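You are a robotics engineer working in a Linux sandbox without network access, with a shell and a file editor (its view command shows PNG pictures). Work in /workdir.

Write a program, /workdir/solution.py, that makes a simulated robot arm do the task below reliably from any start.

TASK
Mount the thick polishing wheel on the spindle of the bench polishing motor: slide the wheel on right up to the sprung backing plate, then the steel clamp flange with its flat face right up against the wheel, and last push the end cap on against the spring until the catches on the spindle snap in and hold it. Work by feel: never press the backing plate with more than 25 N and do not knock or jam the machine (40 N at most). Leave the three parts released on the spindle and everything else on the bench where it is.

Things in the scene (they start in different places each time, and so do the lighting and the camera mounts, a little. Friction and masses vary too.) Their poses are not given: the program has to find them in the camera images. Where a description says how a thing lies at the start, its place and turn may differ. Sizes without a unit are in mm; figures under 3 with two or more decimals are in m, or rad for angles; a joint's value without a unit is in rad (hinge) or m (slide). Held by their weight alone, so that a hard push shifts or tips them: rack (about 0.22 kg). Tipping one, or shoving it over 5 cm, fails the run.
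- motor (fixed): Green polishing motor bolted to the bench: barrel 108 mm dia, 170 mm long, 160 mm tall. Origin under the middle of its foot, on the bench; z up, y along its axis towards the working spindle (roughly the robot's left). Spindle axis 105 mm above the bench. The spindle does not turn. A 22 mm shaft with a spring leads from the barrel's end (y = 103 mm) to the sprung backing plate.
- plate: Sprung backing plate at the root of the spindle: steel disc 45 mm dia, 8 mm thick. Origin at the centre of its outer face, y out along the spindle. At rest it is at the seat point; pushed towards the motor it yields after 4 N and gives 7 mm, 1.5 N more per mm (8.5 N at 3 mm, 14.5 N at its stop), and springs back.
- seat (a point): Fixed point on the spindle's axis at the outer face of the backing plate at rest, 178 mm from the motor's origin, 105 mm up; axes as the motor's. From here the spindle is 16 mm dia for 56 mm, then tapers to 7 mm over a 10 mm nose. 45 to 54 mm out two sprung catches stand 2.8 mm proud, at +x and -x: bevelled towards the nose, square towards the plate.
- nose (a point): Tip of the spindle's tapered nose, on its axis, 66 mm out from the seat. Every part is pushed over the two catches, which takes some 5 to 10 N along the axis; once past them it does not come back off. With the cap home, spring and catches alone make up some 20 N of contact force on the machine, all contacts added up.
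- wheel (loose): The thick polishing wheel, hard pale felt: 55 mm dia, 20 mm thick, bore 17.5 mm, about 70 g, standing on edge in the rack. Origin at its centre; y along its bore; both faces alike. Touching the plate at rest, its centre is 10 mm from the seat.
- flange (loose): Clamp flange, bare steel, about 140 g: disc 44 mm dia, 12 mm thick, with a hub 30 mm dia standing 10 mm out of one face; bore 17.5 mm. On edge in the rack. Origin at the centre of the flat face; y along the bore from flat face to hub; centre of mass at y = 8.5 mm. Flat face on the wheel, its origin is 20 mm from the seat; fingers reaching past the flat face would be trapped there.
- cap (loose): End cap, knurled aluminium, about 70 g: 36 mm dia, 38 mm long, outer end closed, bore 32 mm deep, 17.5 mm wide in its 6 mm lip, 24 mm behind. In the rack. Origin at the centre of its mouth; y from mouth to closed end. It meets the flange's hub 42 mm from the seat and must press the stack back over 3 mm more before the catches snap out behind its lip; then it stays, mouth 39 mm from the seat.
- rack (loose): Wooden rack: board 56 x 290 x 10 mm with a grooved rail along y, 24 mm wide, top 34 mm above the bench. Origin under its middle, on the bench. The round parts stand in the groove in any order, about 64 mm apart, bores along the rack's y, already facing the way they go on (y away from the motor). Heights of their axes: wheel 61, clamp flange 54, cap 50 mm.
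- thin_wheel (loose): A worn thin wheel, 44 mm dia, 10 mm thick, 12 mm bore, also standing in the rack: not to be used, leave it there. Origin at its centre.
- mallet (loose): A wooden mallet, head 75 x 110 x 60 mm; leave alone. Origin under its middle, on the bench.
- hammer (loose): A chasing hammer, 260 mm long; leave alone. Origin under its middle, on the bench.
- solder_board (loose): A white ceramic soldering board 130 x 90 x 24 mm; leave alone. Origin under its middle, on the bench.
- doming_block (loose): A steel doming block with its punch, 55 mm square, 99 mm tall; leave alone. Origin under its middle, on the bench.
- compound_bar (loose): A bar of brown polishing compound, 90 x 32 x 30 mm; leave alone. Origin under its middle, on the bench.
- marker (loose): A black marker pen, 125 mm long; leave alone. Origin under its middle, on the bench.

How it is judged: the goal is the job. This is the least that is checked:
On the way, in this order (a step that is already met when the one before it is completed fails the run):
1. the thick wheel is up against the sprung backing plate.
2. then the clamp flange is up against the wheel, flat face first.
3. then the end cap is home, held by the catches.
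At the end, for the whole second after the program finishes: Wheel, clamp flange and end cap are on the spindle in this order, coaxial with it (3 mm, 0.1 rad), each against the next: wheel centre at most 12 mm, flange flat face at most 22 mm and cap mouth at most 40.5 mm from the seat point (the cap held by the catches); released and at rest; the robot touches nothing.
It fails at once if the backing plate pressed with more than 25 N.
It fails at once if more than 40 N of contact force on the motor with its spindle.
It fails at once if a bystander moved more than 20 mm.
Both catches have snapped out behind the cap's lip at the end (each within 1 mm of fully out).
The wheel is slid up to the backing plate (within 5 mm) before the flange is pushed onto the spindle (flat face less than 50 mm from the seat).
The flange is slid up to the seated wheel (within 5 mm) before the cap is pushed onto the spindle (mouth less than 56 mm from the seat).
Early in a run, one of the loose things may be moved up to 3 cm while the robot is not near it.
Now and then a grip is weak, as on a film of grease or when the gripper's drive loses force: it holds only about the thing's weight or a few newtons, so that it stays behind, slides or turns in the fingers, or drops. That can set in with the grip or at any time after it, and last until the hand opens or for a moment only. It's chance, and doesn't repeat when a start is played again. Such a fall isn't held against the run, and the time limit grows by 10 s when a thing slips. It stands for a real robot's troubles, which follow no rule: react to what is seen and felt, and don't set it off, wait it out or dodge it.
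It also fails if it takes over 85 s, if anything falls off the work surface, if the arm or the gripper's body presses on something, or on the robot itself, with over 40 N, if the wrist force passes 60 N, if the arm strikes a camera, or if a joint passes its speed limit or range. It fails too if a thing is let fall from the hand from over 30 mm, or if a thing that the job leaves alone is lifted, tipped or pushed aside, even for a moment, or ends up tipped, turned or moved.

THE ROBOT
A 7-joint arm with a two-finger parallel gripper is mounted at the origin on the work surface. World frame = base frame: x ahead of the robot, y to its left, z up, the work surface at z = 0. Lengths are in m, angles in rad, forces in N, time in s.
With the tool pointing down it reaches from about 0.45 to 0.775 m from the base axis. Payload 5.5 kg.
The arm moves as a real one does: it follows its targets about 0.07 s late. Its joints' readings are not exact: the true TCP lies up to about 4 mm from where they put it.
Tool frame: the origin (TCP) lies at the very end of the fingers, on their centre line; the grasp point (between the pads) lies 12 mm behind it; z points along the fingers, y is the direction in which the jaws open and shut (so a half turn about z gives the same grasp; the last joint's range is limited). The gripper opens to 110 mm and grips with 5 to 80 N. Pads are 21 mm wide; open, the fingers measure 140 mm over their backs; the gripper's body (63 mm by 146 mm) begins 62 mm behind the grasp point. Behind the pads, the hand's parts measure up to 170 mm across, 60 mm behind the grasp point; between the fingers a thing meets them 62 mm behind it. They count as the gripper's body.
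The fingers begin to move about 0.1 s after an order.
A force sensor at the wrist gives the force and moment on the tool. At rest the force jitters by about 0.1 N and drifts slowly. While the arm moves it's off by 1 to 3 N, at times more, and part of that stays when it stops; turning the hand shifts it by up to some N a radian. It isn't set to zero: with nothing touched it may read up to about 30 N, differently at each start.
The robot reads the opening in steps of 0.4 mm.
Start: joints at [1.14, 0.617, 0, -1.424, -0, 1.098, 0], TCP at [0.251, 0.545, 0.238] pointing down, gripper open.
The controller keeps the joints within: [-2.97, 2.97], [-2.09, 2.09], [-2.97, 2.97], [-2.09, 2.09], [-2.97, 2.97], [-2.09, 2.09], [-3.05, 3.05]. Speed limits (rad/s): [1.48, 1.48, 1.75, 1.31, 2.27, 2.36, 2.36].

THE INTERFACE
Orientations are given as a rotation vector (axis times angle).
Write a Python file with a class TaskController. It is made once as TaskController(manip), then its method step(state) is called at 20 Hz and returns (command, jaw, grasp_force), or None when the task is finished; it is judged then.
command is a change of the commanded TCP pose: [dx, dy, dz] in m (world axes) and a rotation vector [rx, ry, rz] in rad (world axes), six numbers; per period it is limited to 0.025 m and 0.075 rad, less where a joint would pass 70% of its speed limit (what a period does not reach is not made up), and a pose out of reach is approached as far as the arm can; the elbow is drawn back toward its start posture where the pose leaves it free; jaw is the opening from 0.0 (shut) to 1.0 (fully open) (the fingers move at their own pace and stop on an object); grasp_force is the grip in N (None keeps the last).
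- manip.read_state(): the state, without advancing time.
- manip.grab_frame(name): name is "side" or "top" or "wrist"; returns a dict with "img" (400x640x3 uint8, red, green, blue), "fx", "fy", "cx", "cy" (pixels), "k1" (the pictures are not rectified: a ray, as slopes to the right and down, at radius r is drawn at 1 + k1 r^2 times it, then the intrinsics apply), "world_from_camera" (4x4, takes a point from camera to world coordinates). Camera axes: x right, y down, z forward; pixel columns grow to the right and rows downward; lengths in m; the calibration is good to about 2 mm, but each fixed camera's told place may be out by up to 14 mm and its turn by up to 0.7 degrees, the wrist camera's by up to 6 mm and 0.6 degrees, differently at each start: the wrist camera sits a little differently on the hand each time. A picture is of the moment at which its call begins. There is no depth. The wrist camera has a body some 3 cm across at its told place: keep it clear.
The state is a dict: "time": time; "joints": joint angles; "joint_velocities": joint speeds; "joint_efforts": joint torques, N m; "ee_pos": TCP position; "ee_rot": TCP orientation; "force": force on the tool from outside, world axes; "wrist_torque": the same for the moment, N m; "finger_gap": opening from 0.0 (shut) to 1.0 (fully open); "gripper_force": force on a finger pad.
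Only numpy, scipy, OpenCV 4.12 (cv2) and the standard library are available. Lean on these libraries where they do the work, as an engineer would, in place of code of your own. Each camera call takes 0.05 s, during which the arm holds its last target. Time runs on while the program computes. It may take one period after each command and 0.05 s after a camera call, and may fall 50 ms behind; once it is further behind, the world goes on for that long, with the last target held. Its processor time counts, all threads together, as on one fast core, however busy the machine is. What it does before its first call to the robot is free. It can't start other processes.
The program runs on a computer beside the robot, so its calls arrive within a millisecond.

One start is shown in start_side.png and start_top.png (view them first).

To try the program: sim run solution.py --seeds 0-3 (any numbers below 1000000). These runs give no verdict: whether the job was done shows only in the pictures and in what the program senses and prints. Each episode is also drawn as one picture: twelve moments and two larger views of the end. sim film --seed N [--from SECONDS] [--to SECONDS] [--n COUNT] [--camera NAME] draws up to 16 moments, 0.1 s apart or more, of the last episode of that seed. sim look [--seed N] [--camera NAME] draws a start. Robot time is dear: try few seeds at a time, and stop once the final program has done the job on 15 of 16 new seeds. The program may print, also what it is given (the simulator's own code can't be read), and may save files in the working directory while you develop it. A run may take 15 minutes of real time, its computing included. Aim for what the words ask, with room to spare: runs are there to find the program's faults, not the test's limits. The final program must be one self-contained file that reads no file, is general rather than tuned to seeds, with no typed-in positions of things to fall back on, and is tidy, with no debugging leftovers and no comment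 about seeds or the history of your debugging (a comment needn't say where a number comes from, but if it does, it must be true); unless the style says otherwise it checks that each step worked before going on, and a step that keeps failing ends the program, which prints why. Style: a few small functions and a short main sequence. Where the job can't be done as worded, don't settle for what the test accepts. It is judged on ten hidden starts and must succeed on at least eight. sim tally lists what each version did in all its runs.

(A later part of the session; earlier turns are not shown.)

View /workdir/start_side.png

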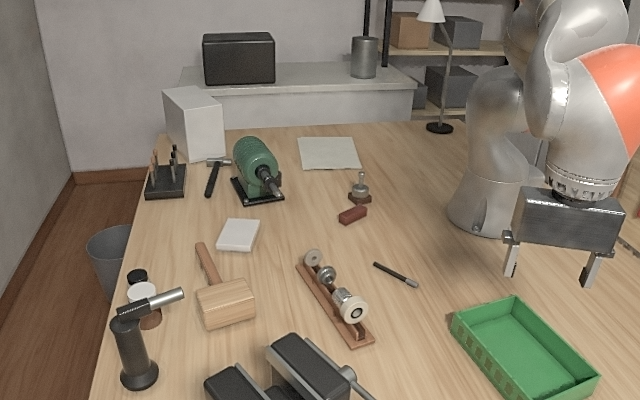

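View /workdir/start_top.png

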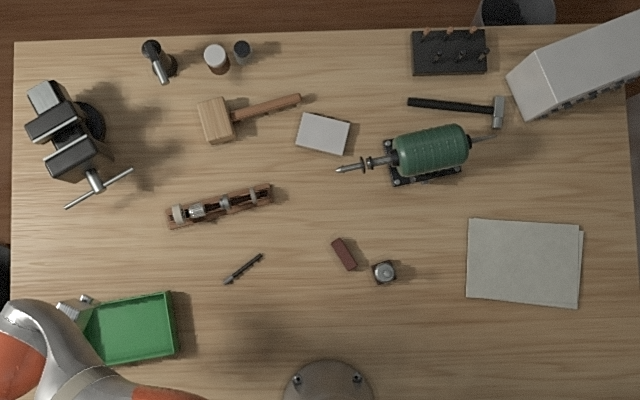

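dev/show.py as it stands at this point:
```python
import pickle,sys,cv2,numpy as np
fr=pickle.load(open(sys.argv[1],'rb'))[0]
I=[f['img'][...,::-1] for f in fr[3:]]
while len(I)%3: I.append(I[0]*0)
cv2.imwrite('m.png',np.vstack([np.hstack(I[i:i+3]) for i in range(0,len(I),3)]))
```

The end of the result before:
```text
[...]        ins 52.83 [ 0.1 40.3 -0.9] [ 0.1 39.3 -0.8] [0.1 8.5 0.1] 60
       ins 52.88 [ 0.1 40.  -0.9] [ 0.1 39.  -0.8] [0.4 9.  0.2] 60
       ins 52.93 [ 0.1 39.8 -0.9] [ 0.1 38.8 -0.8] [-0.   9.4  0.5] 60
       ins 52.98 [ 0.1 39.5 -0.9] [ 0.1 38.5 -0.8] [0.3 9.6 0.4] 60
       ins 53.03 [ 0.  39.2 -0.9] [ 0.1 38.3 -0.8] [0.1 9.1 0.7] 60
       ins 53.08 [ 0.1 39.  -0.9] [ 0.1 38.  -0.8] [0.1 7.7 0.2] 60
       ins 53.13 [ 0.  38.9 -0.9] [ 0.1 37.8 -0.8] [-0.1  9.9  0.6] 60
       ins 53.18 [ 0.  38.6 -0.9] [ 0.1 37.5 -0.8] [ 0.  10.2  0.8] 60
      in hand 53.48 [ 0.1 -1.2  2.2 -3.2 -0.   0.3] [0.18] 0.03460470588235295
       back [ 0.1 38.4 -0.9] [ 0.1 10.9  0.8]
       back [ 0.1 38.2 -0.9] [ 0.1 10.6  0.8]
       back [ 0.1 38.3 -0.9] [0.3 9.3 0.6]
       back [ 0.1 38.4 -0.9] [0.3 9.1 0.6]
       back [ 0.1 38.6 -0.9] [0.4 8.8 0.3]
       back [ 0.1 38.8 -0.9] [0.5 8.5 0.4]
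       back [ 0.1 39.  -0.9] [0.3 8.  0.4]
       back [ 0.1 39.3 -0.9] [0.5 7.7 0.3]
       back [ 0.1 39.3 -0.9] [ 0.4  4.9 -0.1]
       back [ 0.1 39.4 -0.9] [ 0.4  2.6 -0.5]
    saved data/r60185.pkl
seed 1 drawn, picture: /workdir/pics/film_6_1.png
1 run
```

View /workdir/pics/film_6_1.png

```bash
cd /workdir; cat > dev/show.py <<'E'
import pickle,sys,cv2,numpy as np
D=pickle.load(open(sys.argv[1],'rb'))
t0,t1=(float(sys.argv[2]),float(sys.argv[3])) if len(sys.argv)>2 else (0,999)
full=len(sys.argv)>4
I=[]
for f in D['frames']:
    if not t0<=f['st']['time']<=t1 or (f['name']!='wrist' and not full): continue
    im=f['img'][...,::-1].copy() if full else cv2.resize(f['img'][110:360,230:430,::-1],None,fx=1.25,fy=1.25,interpolation=cv2.INTER_CUBIC)
    cv2.putText(im,'%.1f'%f['st']['time'],(3,15),0,.5,(0,255,255),1);I.append(im)
n=3 if full else 8
while len(I)%n: I.append(I[0]*0)
cv2.imwrite('m.png',np.vstack([np.hstack(I[i:i+n]) for i in range(0,len(I),n)]))
E
python3 dev/show.py data/r60185.pkl 11 60
```

View /workdir/m.png

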